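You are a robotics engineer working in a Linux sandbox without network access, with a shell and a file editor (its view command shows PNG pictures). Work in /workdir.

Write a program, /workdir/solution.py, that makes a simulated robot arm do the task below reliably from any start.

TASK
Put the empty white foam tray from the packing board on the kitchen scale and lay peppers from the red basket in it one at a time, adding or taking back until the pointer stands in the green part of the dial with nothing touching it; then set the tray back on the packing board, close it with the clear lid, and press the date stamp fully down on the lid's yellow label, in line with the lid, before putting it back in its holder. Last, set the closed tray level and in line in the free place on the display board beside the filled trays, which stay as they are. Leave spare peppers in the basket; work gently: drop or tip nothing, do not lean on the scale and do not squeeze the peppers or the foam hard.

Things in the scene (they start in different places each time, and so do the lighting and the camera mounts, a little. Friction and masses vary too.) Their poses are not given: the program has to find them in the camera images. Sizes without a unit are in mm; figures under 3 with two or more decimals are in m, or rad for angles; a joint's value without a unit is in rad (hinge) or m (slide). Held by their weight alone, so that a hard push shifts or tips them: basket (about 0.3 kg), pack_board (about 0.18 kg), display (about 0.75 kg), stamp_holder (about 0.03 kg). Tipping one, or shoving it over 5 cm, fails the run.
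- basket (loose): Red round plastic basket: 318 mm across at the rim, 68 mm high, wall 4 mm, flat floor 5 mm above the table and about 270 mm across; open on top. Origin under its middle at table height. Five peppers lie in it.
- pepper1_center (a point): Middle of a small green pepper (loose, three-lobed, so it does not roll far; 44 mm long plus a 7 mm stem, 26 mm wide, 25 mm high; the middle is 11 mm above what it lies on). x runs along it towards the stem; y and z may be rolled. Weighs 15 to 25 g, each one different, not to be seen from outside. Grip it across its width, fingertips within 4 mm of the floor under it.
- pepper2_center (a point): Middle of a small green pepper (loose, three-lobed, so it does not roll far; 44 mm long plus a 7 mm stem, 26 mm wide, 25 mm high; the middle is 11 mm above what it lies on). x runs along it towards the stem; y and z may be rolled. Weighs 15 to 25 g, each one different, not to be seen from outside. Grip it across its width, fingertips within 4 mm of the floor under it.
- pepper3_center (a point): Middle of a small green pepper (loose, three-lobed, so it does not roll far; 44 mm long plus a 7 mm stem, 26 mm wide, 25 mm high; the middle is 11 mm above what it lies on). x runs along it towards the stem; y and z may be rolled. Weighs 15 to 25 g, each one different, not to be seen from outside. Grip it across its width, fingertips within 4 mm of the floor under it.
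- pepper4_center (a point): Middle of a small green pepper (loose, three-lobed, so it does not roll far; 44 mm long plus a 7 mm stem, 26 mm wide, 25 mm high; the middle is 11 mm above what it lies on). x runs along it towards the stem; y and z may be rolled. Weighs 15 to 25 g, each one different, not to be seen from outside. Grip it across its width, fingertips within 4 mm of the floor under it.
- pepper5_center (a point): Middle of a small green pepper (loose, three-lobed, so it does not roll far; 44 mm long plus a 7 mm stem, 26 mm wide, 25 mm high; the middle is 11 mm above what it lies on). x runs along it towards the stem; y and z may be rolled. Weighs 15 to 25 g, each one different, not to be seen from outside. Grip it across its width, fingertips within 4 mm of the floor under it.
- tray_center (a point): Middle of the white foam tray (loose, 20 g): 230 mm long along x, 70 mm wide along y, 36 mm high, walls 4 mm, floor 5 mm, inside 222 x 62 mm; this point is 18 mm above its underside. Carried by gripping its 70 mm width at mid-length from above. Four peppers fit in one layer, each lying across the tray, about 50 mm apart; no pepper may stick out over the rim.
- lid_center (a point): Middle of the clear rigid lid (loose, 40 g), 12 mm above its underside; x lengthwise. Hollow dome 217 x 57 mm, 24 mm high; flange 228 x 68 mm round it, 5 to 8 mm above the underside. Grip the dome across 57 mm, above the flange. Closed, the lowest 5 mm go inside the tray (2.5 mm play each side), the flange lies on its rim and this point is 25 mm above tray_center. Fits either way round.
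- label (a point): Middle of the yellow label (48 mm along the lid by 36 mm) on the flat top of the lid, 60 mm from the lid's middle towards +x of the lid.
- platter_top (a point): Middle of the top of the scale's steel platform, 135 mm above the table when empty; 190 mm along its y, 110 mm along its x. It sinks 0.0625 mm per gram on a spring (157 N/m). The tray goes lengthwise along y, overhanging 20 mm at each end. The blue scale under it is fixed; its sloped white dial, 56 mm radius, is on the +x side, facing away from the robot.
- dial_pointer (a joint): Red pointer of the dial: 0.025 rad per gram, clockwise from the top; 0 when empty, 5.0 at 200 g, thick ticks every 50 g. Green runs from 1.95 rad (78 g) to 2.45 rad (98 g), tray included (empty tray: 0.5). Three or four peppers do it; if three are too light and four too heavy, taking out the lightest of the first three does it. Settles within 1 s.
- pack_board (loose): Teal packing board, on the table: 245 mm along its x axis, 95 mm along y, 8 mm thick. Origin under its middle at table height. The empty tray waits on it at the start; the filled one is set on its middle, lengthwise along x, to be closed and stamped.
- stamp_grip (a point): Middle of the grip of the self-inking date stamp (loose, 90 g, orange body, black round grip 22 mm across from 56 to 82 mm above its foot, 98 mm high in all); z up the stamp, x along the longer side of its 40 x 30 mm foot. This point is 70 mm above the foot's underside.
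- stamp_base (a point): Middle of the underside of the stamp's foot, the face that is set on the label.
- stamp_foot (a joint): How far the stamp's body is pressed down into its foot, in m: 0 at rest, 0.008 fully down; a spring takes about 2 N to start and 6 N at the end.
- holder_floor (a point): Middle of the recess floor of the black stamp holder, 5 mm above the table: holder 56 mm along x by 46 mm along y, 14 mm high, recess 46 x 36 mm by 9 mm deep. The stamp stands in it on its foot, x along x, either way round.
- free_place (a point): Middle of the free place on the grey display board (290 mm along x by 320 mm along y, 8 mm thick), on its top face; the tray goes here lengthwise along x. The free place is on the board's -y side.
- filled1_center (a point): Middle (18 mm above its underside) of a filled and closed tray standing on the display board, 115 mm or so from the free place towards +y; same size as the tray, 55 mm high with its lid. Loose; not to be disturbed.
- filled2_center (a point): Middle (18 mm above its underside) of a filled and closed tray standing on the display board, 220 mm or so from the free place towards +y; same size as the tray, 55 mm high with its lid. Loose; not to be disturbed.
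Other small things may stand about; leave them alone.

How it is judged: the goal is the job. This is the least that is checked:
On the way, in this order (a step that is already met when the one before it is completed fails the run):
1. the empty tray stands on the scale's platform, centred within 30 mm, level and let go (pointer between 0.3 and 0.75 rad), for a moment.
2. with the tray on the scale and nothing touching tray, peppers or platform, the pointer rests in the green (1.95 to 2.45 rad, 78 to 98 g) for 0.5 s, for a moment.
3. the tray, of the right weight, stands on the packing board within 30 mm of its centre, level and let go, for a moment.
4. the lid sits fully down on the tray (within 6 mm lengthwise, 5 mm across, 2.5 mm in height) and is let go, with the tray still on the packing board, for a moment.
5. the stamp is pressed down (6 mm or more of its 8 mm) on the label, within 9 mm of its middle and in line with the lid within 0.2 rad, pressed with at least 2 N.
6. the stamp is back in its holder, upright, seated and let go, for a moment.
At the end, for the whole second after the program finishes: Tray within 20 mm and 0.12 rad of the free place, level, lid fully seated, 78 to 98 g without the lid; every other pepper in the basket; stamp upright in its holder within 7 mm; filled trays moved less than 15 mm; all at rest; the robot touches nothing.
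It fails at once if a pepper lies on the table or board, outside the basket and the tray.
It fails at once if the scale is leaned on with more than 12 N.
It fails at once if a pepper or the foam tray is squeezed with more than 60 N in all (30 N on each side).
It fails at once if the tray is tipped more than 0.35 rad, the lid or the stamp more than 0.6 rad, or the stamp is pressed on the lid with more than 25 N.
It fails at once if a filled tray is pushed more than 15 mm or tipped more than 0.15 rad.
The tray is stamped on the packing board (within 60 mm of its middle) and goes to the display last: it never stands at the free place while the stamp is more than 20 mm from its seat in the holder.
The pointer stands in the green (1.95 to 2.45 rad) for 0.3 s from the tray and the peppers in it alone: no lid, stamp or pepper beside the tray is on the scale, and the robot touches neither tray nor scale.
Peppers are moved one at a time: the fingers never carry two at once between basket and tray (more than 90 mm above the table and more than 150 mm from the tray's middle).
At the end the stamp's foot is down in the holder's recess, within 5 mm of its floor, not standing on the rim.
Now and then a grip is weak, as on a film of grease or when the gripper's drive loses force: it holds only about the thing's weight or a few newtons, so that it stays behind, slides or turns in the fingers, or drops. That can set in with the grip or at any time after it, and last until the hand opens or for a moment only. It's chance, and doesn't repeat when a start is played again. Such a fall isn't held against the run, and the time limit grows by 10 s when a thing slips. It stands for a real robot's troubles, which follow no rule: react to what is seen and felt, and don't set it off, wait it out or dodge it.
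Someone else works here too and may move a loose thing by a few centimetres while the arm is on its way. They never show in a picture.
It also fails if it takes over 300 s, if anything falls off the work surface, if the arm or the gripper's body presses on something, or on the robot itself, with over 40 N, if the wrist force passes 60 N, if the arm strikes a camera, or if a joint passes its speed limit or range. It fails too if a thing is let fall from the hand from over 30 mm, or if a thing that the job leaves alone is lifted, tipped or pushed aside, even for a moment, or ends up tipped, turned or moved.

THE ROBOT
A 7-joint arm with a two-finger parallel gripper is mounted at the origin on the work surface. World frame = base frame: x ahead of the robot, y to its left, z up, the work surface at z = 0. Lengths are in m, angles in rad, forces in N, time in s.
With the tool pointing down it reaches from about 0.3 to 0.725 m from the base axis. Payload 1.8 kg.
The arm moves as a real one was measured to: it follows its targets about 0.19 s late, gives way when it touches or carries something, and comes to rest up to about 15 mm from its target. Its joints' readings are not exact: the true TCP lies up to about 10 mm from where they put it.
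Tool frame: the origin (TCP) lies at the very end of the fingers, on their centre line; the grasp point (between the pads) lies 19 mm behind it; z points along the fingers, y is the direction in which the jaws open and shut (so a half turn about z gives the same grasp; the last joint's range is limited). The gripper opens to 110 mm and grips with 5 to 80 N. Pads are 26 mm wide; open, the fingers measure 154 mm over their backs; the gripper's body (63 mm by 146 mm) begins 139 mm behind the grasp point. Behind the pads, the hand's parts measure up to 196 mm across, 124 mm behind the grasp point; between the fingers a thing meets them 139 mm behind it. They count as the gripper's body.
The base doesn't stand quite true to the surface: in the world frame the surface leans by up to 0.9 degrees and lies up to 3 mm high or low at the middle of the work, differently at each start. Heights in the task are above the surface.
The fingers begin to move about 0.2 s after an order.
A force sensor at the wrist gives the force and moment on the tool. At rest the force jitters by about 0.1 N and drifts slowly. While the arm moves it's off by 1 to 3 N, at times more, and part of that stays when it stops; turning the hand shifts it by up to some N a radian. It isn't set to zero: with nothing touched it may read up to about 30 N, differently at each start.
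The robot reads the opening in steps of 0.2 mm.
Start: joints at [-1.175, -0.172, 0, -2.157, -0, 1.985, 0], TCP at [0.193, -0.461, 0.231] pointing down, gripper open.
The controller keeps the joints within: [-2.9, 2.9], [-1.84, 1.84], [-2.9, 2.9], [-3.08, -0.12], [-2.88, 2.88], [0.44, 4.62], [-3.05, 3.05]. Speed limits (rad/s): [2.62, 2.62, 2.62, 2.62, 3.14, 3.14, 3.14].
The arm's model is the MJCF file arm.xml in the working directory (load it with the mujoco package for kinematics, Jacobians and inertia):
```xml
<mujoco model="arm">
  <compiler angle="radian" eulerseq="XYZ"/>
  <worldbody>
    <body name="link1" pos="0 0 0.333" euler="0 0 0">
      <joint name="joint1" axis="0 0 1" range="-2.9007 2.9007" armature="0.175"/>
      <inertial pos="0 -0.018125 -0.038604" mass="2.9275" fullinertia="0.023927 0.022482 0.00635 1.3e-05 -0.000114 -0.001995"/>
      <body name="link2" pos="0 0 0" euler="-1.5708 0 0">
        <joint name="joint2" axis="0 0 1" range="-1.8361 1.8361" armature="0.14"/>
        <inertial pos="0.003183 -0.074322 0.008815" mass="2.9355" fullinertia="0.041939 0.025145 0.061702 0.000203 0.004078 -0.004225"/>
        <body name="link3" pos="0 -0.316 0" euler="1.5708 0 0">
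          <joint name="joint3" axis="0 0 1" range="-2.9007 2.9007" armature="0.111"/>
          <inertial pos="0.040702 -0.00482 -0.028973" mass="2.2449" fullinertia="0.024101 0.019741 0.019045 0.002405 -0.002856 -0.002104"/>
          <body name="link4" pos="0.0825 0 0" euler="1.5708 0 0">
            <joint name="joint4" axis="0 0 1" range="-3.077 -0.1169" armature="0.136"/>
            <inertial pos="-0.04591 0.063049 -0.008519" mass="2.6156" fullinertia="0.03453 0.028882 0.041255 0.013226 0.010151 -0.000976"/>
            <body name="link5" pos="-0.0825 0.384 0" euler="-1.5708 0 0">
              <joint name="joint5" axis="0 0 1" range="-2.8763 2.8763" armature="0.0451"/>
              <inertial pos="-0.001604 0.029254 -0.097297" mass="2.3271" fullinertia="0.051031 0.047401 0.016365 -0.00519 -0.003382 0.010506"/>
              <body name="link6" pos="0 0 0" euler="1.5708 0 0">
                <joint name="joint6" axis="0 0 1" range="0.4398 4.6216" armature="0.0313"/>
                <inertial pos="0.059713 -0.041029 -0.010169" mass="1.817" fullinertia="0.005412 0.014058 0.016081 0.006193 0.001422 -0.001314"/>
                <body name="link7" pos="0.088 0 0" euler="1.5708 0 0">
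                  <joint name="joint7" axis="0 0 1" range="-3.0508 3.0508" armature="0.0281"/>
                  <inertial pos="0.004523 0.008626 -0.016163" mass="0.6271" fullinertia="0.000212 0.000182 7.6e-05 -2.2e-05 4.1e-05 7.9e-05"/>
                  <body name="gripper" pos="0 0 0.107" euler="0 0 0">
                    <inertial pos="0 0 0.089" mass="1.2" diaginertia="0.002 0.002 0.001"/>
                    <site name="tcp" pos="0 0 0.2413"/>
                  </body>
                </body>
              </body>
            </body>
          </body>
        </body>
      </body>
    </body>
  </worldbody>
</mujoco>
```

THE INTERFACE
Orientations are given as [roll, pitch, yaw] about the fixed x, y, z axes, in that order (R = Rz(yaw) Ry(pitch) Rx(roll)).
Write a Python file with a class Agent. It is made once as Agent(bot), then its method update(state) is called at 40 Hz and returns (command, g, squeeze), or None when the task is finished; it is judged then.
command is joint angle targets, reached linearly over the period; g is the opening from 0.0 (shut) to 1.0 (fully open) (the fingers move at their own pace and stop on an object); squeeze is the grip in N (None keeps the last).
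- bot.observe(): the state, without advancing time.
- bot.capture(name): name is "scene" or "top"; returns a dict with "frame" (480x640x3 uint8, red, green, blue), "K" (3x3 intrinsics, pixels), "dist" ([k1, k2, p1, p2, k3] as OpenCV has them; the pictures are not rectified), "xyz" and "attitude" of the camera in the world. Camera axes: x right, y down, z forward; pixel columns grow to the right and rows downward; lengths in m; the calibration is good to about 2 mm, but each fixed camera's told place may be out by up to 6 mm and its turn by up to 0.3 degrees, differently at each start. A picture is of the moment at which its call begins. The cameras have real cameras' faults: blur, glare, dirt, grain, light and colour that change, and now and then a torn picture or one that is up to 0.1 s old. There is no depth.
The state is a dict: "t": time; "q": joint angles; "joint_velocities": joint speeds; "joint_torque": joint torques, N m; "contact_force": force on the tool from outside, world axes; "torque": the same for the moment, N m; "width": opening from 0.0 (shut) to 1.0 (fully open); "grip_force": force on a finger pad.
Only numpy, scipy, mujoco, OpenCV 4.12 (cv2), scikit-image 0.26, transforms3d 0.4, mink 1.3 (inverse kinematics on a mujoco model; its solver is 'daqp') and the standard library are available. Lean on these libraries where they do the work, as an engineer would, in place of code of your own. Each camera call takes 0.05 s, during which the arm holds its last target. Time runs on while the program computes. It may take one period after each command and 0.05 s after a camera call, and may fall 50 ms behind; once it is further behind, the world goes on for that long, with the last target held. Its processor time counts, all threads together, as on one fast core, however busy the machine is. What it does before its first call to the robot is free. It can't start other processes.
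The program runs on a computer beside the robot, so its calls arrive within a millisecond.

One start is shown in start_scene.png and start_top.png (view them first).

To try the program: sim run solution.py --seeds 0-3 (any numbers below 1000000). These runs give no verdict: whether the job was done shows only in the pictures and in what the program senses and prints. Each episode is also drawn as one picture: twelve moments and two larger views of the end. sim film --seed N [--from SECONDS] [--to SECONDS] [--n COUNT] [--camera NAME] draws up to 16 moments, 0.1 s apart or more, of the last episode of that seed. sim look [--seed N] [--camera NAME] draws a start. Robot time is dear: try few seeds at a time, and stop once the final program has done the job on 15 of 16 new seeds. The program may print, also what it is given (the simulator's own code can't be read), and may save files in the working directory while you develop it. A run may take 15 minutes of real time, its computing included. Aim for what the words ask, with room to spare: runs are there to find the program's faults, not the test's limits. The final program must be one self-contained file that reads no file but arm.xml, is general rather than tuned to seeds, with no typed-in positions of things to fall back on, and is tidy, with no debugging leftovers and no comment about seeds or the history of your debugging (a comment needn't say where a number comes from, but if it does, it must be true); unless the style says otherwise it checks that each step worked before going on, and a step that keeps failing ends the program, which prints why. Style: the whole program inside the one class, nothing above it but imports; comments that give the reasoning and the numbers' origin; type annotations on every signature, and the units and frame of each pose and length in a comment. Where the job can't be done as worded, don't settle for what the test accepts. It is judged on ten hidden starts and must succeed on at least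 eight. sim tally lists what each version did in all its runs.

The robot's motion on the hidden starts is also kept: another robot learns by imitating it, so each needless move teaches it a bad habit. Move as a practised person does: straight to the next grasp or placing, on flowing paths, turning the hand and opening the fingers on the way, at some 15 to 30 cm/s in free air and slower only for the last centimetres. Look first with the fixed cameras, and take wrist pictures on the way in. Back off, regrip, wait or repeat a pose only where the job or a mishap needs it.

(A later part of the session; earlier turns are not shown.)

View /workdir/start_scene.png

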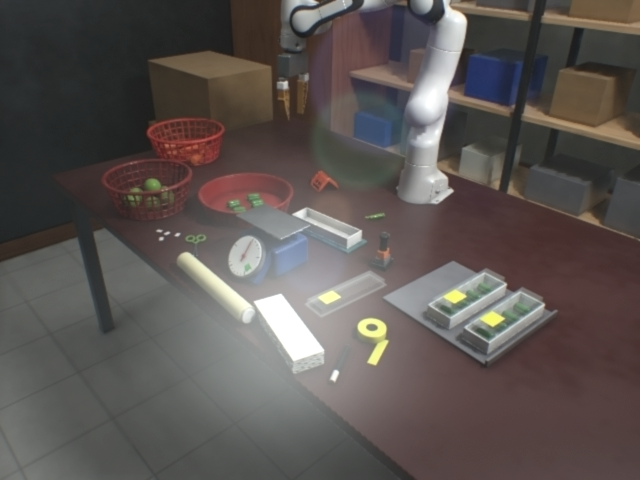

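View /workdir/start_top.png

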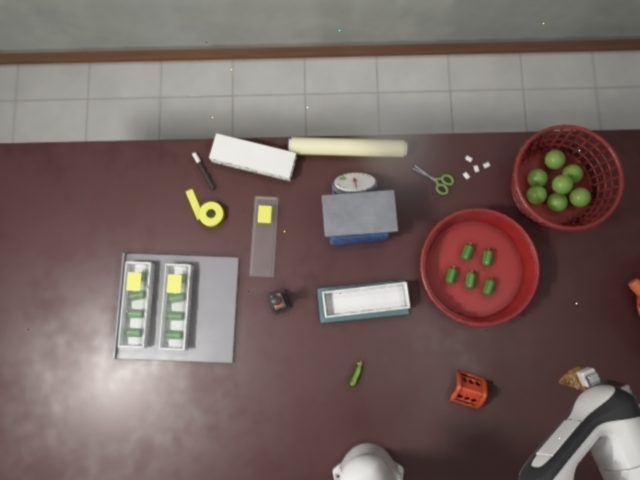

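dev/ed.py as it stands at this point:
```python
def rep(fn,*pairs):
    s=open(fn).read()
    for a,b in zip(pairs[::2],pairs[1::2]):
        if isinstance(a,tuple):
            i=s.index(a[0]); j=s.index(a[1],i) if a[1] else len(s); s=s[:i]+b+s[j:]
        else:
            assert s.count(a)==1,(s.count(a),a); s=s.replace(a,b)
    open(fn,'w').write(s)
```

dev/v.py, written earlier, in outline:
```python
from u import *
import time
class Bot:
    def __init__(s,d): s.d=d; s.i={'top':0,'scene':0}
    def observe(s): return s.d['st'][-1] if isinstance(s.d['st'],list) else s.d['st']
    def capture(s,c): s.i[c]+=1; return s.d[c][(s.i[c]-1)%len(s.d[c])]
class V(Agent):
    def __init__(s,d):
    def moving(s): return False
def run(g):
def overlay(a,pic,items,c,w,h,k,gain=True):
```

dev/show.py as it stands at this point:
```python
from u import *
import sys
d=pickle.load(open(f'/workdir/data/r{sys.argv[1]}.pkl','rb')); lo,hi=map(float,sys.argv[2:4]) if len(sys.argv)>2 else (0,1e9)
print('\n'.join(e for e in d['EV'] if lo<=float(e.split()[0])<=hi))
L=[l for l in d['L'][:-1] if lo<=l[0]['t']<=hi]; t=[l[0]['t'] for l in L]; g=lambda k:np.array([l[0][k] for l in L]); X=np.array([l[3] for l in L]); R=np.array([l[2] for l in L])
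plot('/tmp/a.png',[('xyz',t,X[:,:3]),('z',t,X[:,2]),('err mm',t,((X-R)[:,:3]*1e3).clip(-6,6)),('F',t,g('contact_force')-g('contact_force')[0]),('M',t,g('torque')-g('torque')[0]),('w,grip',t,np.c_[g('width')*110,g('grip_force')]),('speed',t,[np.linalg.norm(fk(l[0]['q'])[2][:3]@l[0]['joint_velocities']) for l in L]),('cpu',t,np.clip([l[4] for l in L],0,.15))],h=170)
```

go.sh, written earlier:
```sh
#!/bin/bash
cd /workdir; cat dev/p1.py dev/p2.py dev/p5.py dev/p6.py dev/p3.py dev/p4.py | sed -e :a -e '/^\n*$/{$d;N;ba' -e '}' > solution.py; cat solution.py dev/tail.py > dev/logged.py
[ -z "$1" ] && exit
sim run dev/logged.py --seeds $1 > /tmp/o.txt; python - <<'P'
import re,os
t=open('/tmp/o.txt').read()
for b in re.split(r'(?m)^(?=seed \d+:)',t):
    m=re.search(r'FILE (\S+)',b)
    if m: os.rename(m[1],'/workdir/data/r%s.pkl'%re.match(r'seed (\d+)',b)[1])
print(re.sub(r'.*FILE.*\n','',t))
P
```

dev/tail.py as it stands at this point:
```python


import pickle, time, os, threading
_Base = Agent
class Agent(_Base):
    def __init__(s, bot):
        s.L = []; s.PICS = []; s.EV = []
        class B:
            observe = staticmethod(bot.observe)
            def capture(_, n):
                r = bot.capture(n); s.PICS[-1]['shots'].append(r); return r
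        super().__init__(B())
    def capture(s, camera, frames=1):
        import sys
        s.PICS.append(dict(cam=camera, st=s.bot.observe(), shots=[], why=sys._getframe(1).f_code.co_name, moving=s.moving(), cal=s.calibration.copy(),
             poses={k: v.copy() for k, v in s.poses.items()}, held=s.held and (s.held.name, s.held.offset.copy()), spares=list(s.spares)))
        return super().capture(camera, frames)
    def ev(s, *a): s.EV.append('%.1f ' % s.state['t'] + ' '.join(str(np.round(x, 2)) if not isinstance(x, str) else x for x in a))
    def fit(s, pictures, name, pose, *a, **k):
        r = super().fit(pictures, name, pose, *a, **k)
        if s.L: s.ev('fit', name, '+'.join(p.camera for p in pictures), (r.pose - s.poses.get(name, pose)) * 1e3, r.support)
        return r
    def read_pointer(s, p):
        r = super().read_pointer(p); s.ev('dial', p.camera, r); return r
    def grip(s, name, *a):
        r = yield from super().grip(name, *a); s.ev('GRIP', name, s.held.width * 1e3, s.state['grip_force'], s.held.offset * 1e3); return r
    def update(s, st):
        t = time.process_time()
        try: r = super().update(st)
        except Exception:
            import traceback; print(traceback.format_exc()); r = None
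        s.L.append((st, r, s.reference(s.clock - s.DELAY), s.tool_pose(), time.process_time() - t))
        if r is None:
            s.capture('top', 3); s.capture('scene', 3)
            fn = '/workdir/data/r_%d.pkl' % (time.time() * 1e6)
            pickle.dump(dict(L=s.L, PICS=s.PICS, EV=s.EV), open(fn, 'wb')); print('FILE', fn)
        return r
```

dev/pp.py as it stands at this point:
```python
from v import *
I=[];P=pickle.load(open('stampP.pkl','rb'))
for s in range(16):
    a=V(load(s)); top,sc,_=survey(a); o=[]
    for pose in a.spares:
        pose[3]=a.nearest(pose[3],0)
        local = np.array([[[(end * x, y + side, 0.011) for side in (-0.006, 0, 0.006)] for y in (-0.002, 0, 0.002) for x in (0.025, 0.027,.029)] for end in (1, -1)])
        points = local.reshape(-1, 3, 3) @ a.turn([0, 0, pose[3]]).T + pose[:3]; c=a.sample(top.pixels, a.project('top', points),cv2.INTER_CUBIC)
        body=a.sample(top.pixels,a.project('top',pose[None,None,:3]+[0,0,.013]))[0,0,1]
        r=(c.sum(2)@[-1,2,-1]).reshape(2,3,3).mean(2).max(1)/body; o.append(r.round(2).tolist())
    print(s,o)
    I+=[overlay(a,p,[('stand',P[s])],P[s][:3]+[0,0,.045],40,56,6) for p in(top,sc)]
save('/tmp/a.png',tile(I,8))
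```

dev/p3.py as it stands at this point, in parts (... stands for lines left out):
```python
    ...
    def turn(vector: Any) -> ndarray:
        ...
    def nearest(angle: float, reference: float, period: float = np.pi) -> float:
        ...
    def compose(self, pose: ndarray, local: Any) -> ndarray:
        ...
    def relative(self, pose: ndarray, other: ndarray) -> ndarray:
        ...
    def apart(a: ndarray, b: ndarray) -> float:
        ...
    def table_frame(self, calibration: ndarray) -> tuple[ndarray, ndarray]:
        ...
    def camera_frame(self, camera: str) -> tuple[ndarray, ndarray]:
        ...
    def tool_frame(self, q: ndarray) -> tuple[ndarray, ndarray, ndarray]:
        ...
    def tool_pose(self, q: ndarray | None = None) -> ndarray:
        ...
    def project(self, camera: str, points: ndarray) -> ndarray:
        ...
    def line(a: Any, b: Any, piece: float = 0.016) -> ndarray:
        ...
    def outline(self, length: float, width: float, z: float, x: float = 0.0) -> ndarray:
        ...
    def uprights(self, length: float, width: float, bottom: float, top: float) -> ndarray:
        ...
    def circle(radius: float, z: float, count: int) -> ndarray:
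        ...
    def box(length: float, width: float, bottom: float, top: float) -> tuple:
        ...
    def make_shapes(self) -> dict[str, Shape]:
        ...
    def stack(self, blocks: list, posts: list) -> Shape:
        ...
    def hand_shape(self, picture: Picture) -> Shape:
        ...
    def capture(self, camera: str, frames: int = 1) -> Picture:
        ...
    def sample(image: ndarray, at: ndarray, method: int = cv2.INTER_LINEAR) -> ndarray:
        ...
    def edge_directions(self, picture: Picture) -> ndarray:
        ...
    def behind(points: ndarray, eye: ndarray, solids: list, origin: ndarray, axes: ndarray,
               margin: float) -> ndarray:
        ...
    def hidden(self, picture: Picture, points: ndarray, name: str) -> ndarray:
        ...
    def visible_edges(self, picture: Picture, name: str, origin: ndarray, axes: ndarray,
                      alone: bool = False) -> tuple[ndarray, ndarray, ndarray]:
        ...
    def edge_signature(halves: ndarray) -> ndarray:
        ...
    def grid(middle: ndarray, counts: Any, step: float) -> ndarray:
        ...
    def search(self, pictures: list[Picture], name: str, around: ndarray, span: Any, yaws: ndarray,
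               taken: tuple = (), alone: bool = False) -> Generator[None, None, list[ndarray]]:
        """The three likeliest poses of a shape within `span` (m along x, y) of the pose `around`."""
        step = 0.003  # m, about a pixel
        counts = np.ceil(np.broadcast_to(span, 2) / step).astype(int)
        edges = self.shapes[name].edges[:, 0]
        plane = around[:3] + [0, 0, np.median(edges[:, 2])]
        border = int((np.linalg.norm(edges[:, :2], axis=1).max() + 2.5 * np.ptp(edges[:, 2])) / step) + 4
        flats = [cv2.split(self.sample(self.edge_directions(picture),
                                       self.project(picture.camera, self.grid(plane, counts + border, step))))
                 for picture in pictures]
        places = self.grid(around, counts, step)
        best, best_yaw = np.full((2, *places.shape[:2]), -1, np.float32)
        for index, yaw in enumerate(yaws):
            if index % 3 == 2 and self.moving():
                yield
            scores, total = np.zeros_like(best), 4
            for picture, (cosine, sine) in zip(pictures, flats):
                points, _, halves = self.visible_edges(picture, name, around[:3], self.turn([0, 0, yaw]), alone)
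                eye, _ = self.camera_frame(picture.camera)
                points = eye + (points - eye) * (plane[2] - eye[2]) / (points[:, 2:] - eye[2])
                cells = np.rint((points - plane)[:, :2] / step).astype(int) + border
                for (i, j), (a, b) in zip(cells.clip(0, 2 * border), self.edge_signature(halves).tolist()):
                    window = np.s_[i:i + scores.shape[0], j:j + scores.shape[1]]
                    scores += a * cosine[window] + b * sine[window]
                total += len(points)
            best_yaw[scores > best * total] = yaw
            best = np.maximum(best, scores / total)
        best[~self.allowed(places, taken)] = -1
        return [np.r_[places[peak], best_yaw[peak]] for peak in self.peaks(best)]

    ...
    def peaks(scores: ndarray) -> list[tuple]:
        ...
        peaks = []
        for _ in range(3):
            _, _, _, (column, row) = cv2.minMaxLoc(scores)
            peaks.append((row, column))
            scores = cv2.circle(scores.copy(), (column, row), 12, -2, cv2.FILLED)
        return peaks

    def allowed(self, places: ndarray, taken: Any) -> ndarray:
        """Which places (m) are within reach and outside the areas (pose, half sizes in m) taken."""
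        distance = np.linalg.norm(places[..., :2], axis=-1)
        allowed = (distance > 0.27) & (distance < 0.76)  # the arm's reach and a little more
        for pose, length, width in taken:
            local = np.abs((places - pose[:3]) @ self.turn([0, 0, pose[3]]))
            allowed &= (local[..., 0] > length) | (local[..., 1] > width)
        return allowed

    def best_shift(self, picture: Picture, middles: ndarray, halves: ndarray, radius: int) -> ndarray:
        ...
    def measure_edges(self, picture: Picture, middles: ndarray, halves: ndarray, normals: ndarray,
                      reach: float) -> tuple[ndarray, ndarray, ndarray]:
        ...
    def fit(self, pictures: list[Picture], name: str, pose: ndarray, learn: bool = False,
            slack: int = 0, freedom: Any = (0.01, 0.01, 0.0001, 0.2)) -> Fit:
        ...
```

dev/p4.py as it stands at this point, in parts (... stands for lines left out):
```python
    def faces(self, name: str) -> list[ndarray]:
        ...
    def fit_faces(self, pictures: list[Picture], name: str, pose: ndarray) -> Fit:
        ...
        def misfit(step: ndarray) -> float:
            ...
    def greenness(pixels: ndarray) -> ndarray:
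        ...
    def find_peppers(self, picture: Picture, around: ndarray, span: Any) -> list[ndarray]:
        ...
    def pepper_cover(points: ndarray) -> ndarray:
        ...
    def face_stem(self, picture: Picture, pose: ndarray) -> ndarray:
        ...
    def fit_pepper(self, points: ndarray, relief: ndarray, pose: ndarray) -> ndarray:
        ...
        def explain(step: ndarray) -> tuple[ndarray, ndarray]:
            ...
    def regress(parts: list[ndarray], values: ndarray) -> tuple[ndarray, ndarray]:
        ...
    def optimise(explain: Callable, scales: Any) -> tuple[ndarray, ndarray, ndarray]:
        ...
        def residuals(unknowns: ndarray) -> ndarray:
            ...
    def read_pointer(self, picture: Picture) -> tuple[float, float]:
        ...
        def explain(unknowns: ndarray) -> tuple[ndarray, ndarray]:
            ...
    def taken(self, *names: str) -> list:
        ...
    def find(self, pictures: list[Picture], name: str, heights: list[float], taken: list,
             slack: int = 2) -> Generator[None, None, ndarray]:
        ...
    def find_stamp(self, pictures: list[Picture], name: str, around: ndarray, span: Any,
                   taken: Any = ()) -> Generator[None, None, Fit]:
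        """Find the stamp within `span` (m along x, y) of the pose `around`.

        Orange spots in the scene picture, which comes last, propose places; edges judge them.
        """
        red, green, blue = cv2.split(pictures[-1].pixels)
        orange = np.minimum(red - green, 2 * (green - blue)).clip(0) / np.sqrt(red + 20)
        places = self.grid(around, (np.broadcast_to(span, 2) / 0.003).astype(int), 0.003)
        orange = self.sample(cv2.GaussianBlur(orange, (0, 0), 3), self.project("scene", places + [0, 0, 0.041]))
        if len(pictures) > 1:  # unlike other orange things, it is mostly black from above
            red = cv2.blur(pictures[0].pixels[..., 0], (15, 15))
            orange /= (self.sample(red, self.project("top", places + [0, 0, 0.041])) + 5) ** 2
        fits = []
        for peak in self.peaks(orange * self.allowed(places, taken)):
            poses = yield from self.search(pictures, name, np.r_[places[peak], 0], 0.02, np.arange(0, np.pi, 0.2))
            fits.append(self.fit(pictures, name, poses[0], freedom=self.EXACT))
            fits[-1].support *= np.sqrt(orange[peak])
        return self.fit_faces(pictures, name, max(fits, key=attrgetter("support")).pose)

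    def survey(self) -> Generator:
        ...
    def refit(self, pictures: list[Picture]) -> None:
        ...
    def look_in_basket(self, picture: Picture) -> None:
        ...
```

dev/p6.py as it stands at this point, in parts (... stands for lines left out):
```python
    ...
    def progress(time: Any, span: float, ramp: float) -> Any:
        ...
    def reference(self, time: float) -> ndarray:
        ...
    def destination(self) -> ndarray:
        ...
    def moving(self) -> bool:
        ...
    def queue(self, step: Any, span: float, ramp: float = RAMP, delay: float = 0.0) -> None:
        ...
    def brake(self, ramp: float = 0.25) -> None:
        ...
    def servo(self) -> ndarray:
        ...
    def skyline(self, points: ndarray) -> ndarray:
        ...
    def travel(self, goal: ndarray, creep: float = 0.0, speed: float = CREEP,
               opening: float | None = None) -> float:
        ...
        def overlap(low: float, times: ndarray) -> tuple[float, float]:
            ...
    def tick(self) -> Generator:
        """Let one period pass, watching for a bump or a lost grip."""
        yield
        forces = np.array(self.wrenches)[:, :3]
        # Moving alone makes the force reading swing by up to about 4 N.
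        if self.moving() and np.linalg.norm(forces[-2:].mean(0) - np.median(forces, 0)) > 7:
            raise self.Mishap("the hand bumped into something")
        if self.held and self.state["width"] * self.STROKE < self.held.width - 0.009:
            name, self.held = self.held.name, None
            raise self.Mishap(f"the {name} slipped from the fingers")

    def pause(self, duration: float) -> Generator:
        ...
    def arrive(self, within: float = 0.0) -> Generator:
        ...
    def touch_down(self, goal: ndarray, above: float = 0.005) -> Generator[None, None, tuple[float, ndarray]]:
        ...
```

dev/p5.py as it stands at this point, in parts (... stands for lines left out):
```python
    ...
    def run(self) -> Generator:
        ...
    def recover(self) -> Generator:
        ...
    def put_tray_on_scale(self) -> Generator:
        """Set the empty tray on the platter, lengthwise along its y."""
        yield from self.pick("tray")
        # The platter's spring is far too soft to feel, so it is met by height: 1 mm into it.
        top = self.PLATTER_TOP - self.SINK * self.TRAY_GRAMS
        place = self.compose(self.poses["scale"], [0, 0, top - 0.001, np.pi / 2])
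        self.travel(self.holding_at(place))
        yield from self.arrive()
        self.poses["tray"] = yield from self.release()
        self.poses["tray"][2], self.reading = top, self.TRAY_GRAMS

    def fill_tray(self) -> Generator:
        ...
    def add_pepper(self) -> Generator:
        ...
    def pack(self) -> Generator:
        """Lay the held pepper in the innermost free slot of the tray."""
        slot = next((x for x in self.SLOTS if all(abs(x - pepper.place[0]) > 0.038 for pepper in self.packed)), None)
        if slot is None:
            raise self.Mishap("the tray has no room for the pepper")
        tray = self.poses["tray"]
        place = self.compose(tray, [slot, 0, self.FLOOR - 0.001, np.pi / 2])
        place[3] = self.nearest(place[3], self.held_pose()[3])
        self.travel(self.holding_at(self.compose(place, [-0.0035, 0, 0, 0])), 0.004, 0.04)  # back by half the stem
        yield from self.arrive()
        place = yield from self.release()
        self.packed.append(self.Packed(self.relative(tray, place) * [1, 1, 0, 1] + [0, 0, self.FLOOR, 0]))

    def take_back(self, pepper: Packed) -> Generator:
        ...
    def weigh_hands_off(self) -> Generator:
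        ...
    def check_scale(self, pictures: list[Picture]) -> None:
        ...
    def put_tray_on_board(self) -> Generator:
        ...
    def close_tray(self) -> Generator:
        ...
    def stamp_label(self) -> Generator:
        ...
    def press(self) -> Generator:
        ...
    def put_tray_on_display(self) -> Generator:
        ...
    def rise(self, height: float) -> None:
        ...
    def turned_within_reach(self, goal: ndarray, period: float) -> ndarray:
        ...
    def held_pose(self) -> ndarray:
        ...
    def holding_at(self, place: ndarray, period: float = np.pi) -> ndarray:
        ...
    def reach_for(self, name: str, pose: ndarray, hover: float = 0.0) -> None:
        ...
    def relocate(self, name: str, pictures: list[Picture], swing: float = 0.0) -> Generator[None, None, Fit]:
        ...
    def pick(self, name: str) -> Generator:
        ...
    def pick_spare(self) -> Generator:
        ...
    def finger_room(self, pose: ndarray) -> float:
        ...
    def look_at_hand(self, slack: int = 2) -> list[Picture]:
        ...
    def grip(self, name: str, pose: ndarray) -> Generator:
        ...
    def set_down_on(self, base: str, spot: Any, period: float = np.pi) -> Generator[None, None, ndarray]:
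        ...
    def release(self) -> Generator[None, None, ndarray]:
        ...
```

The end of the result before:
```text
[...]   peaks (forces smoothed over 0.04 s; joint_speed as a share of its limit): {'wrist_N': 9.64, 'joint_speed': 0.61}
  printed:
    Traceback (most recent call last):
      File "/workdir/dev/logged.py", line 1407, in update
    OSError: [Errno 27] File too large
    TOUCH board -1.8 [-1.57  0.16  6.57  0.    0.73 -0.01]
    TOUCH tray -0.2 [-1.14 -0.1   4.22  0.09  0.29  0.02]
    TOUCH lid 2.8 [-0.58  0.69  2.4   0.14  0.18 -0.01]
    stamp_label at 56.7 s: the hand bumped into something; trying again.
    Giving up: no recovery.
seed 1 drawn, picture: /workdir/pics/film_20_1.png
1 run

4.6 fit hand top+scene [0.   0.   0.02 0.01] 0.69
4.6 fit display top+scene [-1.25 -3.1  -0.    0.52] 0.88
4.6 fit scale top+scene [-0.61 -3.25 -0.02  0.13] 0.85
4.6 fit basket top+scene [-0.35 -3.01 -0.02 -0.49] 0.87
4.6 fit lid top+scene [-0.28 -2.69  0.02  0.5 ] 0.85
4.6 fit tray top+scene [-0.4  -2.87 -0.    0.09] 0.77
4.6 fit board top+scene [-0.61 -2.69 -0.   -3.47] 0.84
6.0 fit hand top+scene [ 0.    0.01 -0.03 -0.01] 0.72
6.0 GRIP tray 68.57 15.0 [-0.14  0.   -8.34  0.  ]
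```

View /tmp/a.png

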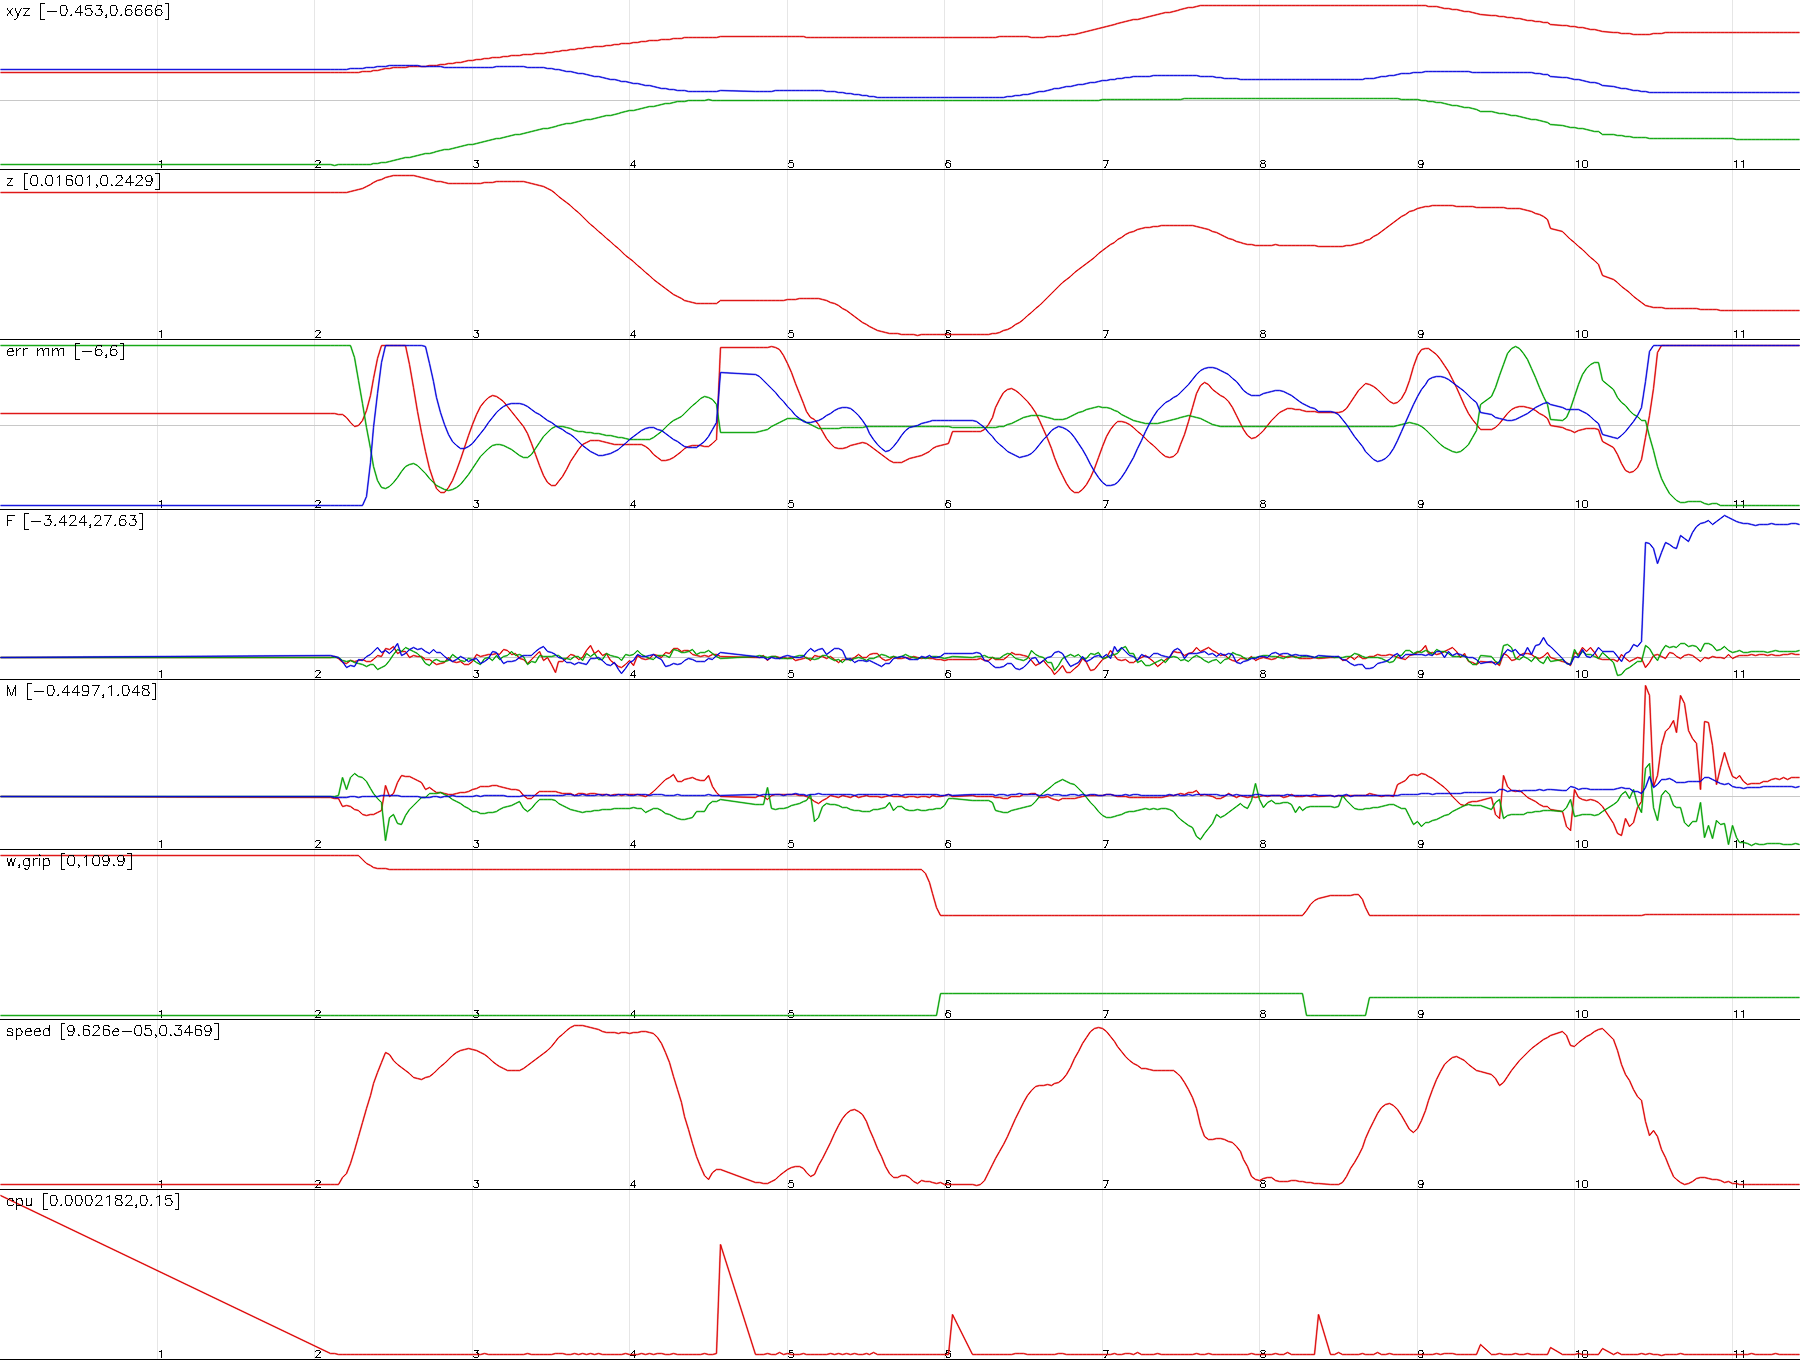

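```bash
cd /workdir/dev; export OMP_NUM_THREADS=1; ls -la ../data/r_*; rm ../data/r_*; df -h /workdir | tail -1; python - <<'E'
from ed import rep
rep('tail.py',("            fn = '/workdir","        return r\n\0"[:-1]),'''            fn = '/workdir/data/r_%d' % (time.time() * 1e6); os.mkdir(fn)
            for i, p in enumerate(s.PICS):
                for j, x in enumerate(p['shots']): cv2.imwrite(f'{fn}/{i}_{j}.png', x.pop('frame'))
            pickle.dump(dict(L=s.L, PICS=s.PICS, EV=s.EV), open(fn + '/log.pkl', 'wb')); print('FILE', fn)
''')
rep('go.sh',"    if m: os.rename(m[1],'/workdir/data/r%s.pkl'%re.match(r'seed (\\d+)',b)[1])","    if m: d='/workdir/data/r%s'%re.match(r'seed (\\d+)',b)[1]; shutil.rmtree(d,True); os.rename(m[1],d)",'import re,os','import re,os,shutil')
rep('show.py','}.pkl','}/log.pkl')
from v import *
P=pickle.load(open('stampP.pkl','rb'))
for s in(0,6,10,3):
    a=V(load(s)); f0=a.fit
    def f(p,n,po,*x,**k):
        r=f0(p,n,po,*x,**k)
        if n=='stand': print(s,po,r.support,P[s])
        return r
    a.fit=f; survey(a)
E
```

View /workdir/pics/film_20_1.png

```text
-rw-r--r-- 1 agent agent 67108864 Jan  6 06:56 ../data/r_1799218610283666.pkl
/dev/vda        252G  2.6G   79G   4% /
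0 [ 0.168 -0.339  0.     2.4  ] 0.32441619069379984 [ 0.624  0.262 -0.     0.384]
0 [ 0.237 -0.249  0.     3.   ] 0.41066169148201515 [ 0.624  0.262 -0.     0.384]
0 [ 0.207 -0.318  0.     1.   ] 0.3220143102511811 [ 0.624  0.262 -0.     0.384]
0 [ 0.209 -0.275  0.     1.555] 0.3990695435894795 [ 0.624  0.262 -0.     0.384]
6 [ 0.201 -0.639  0.     0.2  ] 0.14793897138659412 [ 0.637  0.253 -0.     0.324]
6 [ 0.348 -0.63   0.     1.8  ] 0.1798930468439674 [ 0.637  0.253 -0.     0.324]
6 [ 0.204 -0.639  0.     1.6  ] 0.15608489130501632 [ 0.637  0.253 -0.     0.324]
6 [ 0.227 -0.654 -0.    -0.094] 0.12966357772500822 [ 0.637  0.253 -0.     0.324]
10 [ 0.138 -0.252  0.     1.2  ] 0.2242110887544172 [ 0.43   0.263 -0.     0.03 ]
10 [ 0.165 -0.327  0.     1.4  ] 0.3459219934226322 [ 0.43   0.263 -0.     0.03 ]
10 [ 0.192 -0.198  0.     3.   ] 0.21433854002225844 [ 0.43   0.263 -0.     0.03 ]
10 [ 0.188 -0.295 -0.     1.331] 0.34521465605107016 [ 0.43   0.263 -0.     0.03 ]
3 [ 0.192 -0.324  0.     0.6  ] 0.32107561238353666 [ 0.616  0.27  -0.    -0.483]
3 [0.615 0.273 0.    2.6  ] 0.576241805214454 [ 0.616  0.27  -0.    -0.483]
3 [ 0.27  -0.252  0.     1.4  ] 0.33391612329876946 [ 0.616  0.27  -0.    -0.483]
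3 [ 0.616  0.271 -0.     2.671] 0.5856984833708808 [ 0.616  0.27  -0.    -0.483]
```

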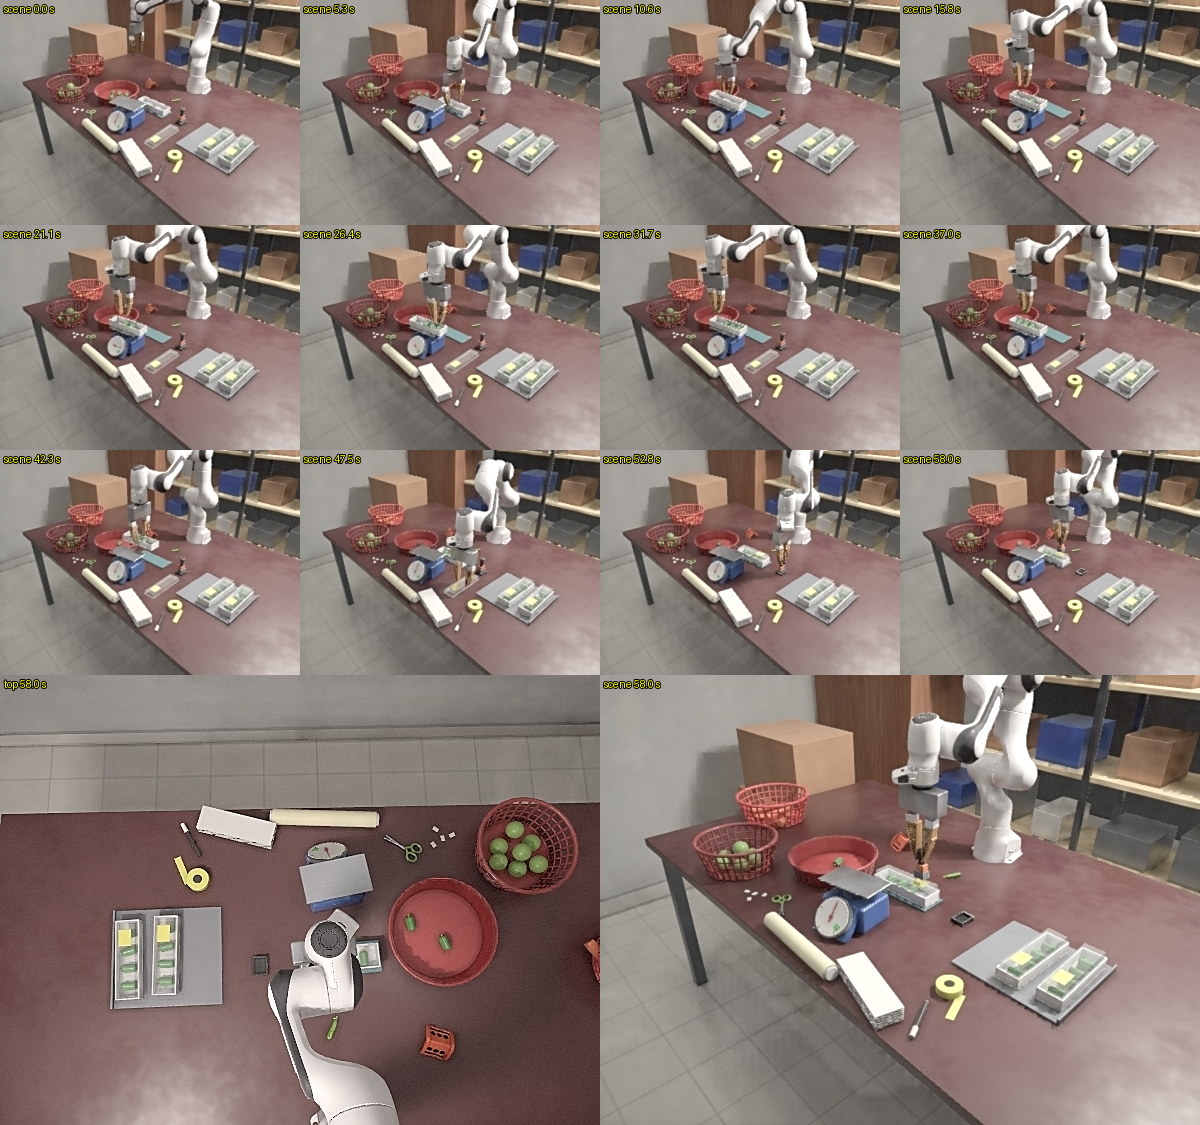

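```bash
cd /workdir/dev; export OMP_NUM_THREADS=1; python - <<'E'
from ed import rep
rep('p3.py',('    def peaks','    def allowed'),'''    def peaks(scores: ndarray, count: int, gap: int) -> list[tuple]:
        """The indices of the `count` highest scores that lie `gap` cells or more apart."""
        peaks = []
        for _ in range(count):
            _, _, _, (column, row) = cv2.minMaxLoc(scores)
            peaks.append((row, column))
            scores = cv2.circle(scores.copy(), (column, row), gap, -2, cv2.FILLED)
        return peaks

''','self.peaks(best)','self.peaks(best, 3, 12)')
rep('p4.py','            fits[-1].support *= np.sqrt(orange[peak])\n','','self.allowed(places, taken)):','self.allowed(places, taken), 5, 35):')
rep('p6.py','''        if self.moving() and np.linalg.norm(forces[-2:].mean(0) - np.median(forces, 0)) > 7:''','''        push = forces[-2:].mean(0) - np.median(forces, 0)
        if self.moving() and max(np.hypot(*push[:2]), push[2]) > 6:''')
rep('p5.py','''        yield from self.arrive()
        place = yield from self.release()''','''        yield from self.arrive(0.25)
        self.capture("scene")
        yield from self.arrive(0.06)
        self.capture("scene")
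        yield from self.arrive()
        place = yield from self.release()''')
E
python v.py | grep stamp | cut -c1-42; time ./go.sh 2-5; python show.py 4
```

View /tmp/a.png

```text
    stamp [-0.002 -0.    -0.     0.   ] di
    stamp [ 0.001 -0.005 -0.     0.007] di
    stamp [-0.003 -0.001 -0.     3.145] di
    stamp [-0.     0.001 -0.     3.154] di
    stamp [ 0.001 -0.004 -0.     3.21 ] di
    stamp [-0.001 -0.002  0.    -0.002] di
    stamp [ 0.001 -0.001 -0.    -0.04 ] di
    stamp [-0.007 -0.002  0.    -0.012] di
    stamp [ 0.    -0.    -0.    -0.012] di
    stamp [-0.005 -0.    -0.    -0.03 ] di
    stamp [-0.001 -0.004 -0.     3.083] di
    stamp [-0.001  0.001 -0.     0.001] di
    stamp [-0.005 -0.    -0.    -0.083] di
    stamp [-0.001 -0.002  0.     0.003] di
    stamp [-0.    -0.002 -0.    -0.017] di
    stamp [-0.     0.001 -0.     3.132] di
seed 2: ran (21.41 s, 2.36 s of it while the program computed)
  peaks (forces smoothed over 0.04 s; joint_speed as a share of its limit): {'wrist_N': 2.37, 'joint_speed': 0.5}
  printed:
    fill_tray at 18.5 s: the pepper slipped from the fingers; trying again.
    Giving up: no recovery.
seed 3: ran (51.51 s, 2.78 s of it while the program computed)
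  peaks (forces smoothed over 0.04 s; joint_speed as a share of its limit): {'wrist_N': 17.14, 'joint_speed': 0.64}; upsets: ['lid was moved 25 mm at 4.4 s']
  printed:
    TOUCH board -1.9 [-1.79 -0.27  5.79 -0.06  0.55 -0.  ]
    close_tray at 48.0 s: the hand bumped into something; trying again.
    Giving up: no recovery.
seed 4: ran (68.89 s, 3.09 s of it while the program computed)
  peaks (forces smoothed over 0.04 s; joint_speed as a share of its limit): {'wrist_N': 9.01, 'joint_speed': 0.56}
  printed:
    TOUCH board -1.4 [-2.59 -0.03  6.21 -0.03  0.77 -0.01]
    TOUCH tray 0.7 [-1.21  0.15  5.17  0.01  0.31  0.03]
    TOUCH lid 5.7 [-0.47 -0.52  2.05 -0.13  0.14  0.01]
    TOUCH holder 2.1 [-0.81  0.28  2.09 -0.03  0.24  0.  ]
    TOUCH display 4.3 [-1.78 -1.88  5.3  -0.36  0.41  0.01]
    Done: 3 peppers, 80.7 g with the tray.
seed 5: ran (51.26 s, 2.71 s of it while the program computed)
  peaks (forces smoothed over 0.04 s; joint_speed as a share of its limit): {'wrist_N': 4.4, 'joint_speed': 0.58}
  printed:
    TOUCH board -2.0 [-1.99  0.07  7.54  0.04  0.73  0.  ]
    close_tray at 47.7 s: the lid slipped from the fingers; trying again.
    Giving up: no recovery.
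seed 2 drawn, picture: /workdir/pics/film_24_2.png
seed 3 drawn, picture: /workdir/pics/film_24_3.png
seed 4 drawn, picture: /workdir/pics/film_24_4.png
seed 5 drawn, picture: /workdir/pics/film_24_5.png
4 run

4.8 fit hand top+scene [-0.   -0.02  0.03  0.  ] 0.76
4.8 fit display top+scene [-0.27  0.2  -0.   -0.26] 0.87
4.8 fit scale top+scene [-0.05  0.44 -0.01 -0.53] 0.9
4.8 fit basket top+scene [-0.16  0.46 -0.   -0.08] 0.88
4.8 fit lid top+scene [ 0.32  0.62  0.02 -0.48] 0.85
4.8 fit tray top+scene [ 0.02  0.64 -0.01 -1.03] 0.69
4.8 fit board top+scene [-2.48 -1.56 -0.   -3.68] 0.9
6.0 fit hand top+scene [-0.04 -0.03 -0.03  0.  ] 0.76
6.0 GRIP tray 68.81 15.0 [ 0.43  0.   -8.56  0.  ]
11.1 fit hand top+scene [ 0.03 -0.09 -0.04  0.01] 0.73
11.1 GRIP pepper 22.46 11.99 [-0.9   0.   -1.81  0.  ]
11.1 dial top [20.02  0.32]
11.1 dial scene [20.39  0.21]
11.1 fit tray top+scene [-2.38  0.85  0.03 -1.96] 0.75
17.3 fit hand top+scene [-0.04 -0.   -0.04 -0.02] 0.72
17.3 GRIP pepper 22.46 11.98 [ 0.13  0.   -2.29  0.  ]
17.3 dial top [36.78  0.47]
17.3 dial scene [36.32  0.18]
17.3 fit tray top+scene [ 0.99  0.02  0.03 -3.49] 0.68
23.4 fit hand top+scene [ 0.07 -0.08 -0.02 -0.  ] 0.73
23.4 GRIP pepper 21.98 11.98 [-0.07  0.   -2.76  0.  ]
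23.4 dial top [56.7   0.85]
23.4 dial scene [55.15  0.18]
23.4 fit tray top+scene [-0.37  0.03  0.03  2.41] 0.7
27.8 dial scene [78.14  0.34]
30.7 fit hand top+scene [-0.05  0.    0.03 -0.  ] 0.67
30.7 GRIP pepper 21.98 11.99 [ 0.33  0.   -2.75  0.  ]
30.7 dial top [79.17  0.67]
30.7 dial scene [77.99  0.34]
30.7 fit tray top+scene [-0.02  0.02  0.03 -1.36] 0.69
34.4 dial scene [97.72  0.32]
36.0 fit hand top+scene [-0.05  0.05 -0.01  0.  ] 0.71
36.0 GRIP pepper 21.98 11.99 [ 0.73  0.   -2.69  0.  ]
38.7 dial top [81.58  0.66]
38.7 dial scene [80.57  0.27]
38.7 fit tray top+scene [ 0.34  0.31  0.04 -1.75] 0.71
41.9 fit hand top+scene [-0.04  0.07 -0.04  0.01] 0.67
41.9 GRIP tray 68.81 14.99 [ 2.00000e-02  0.00000e+00 -8.71000e+00 -3.14159e+03]
47.5 fit hand top+scene [ 0.01 -0.03 -0.02 -0.01] 0.67
47.5 GRIP lid 54.47 20.0 [ 0.06  0.   -9.98  0.  ]
47.5 fit tray top+scene [-2.350e+00  1.240e+00  1.000e-02  1.362e+01] 0.71
53.5 fit hand top+scene [0.09 0.04 0.06 0.  ] 0.76
53.5 GRIP stamp 20.79 39.99 [   1.33    0.    -58.86 1218.53]
53.5 fit lid top+scene [-1.69  2.18  0.05  6.01] 0.67
61.8 fit hand top+scene [-0.04 -0.03  0.    0.01] 0.77
61.8 GRIP tray 68.81 14.99 [-1.04  0.   -8.17  0.  ]

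real	2m36.335s
user	0m0.052s
sys	0m0.021s
```

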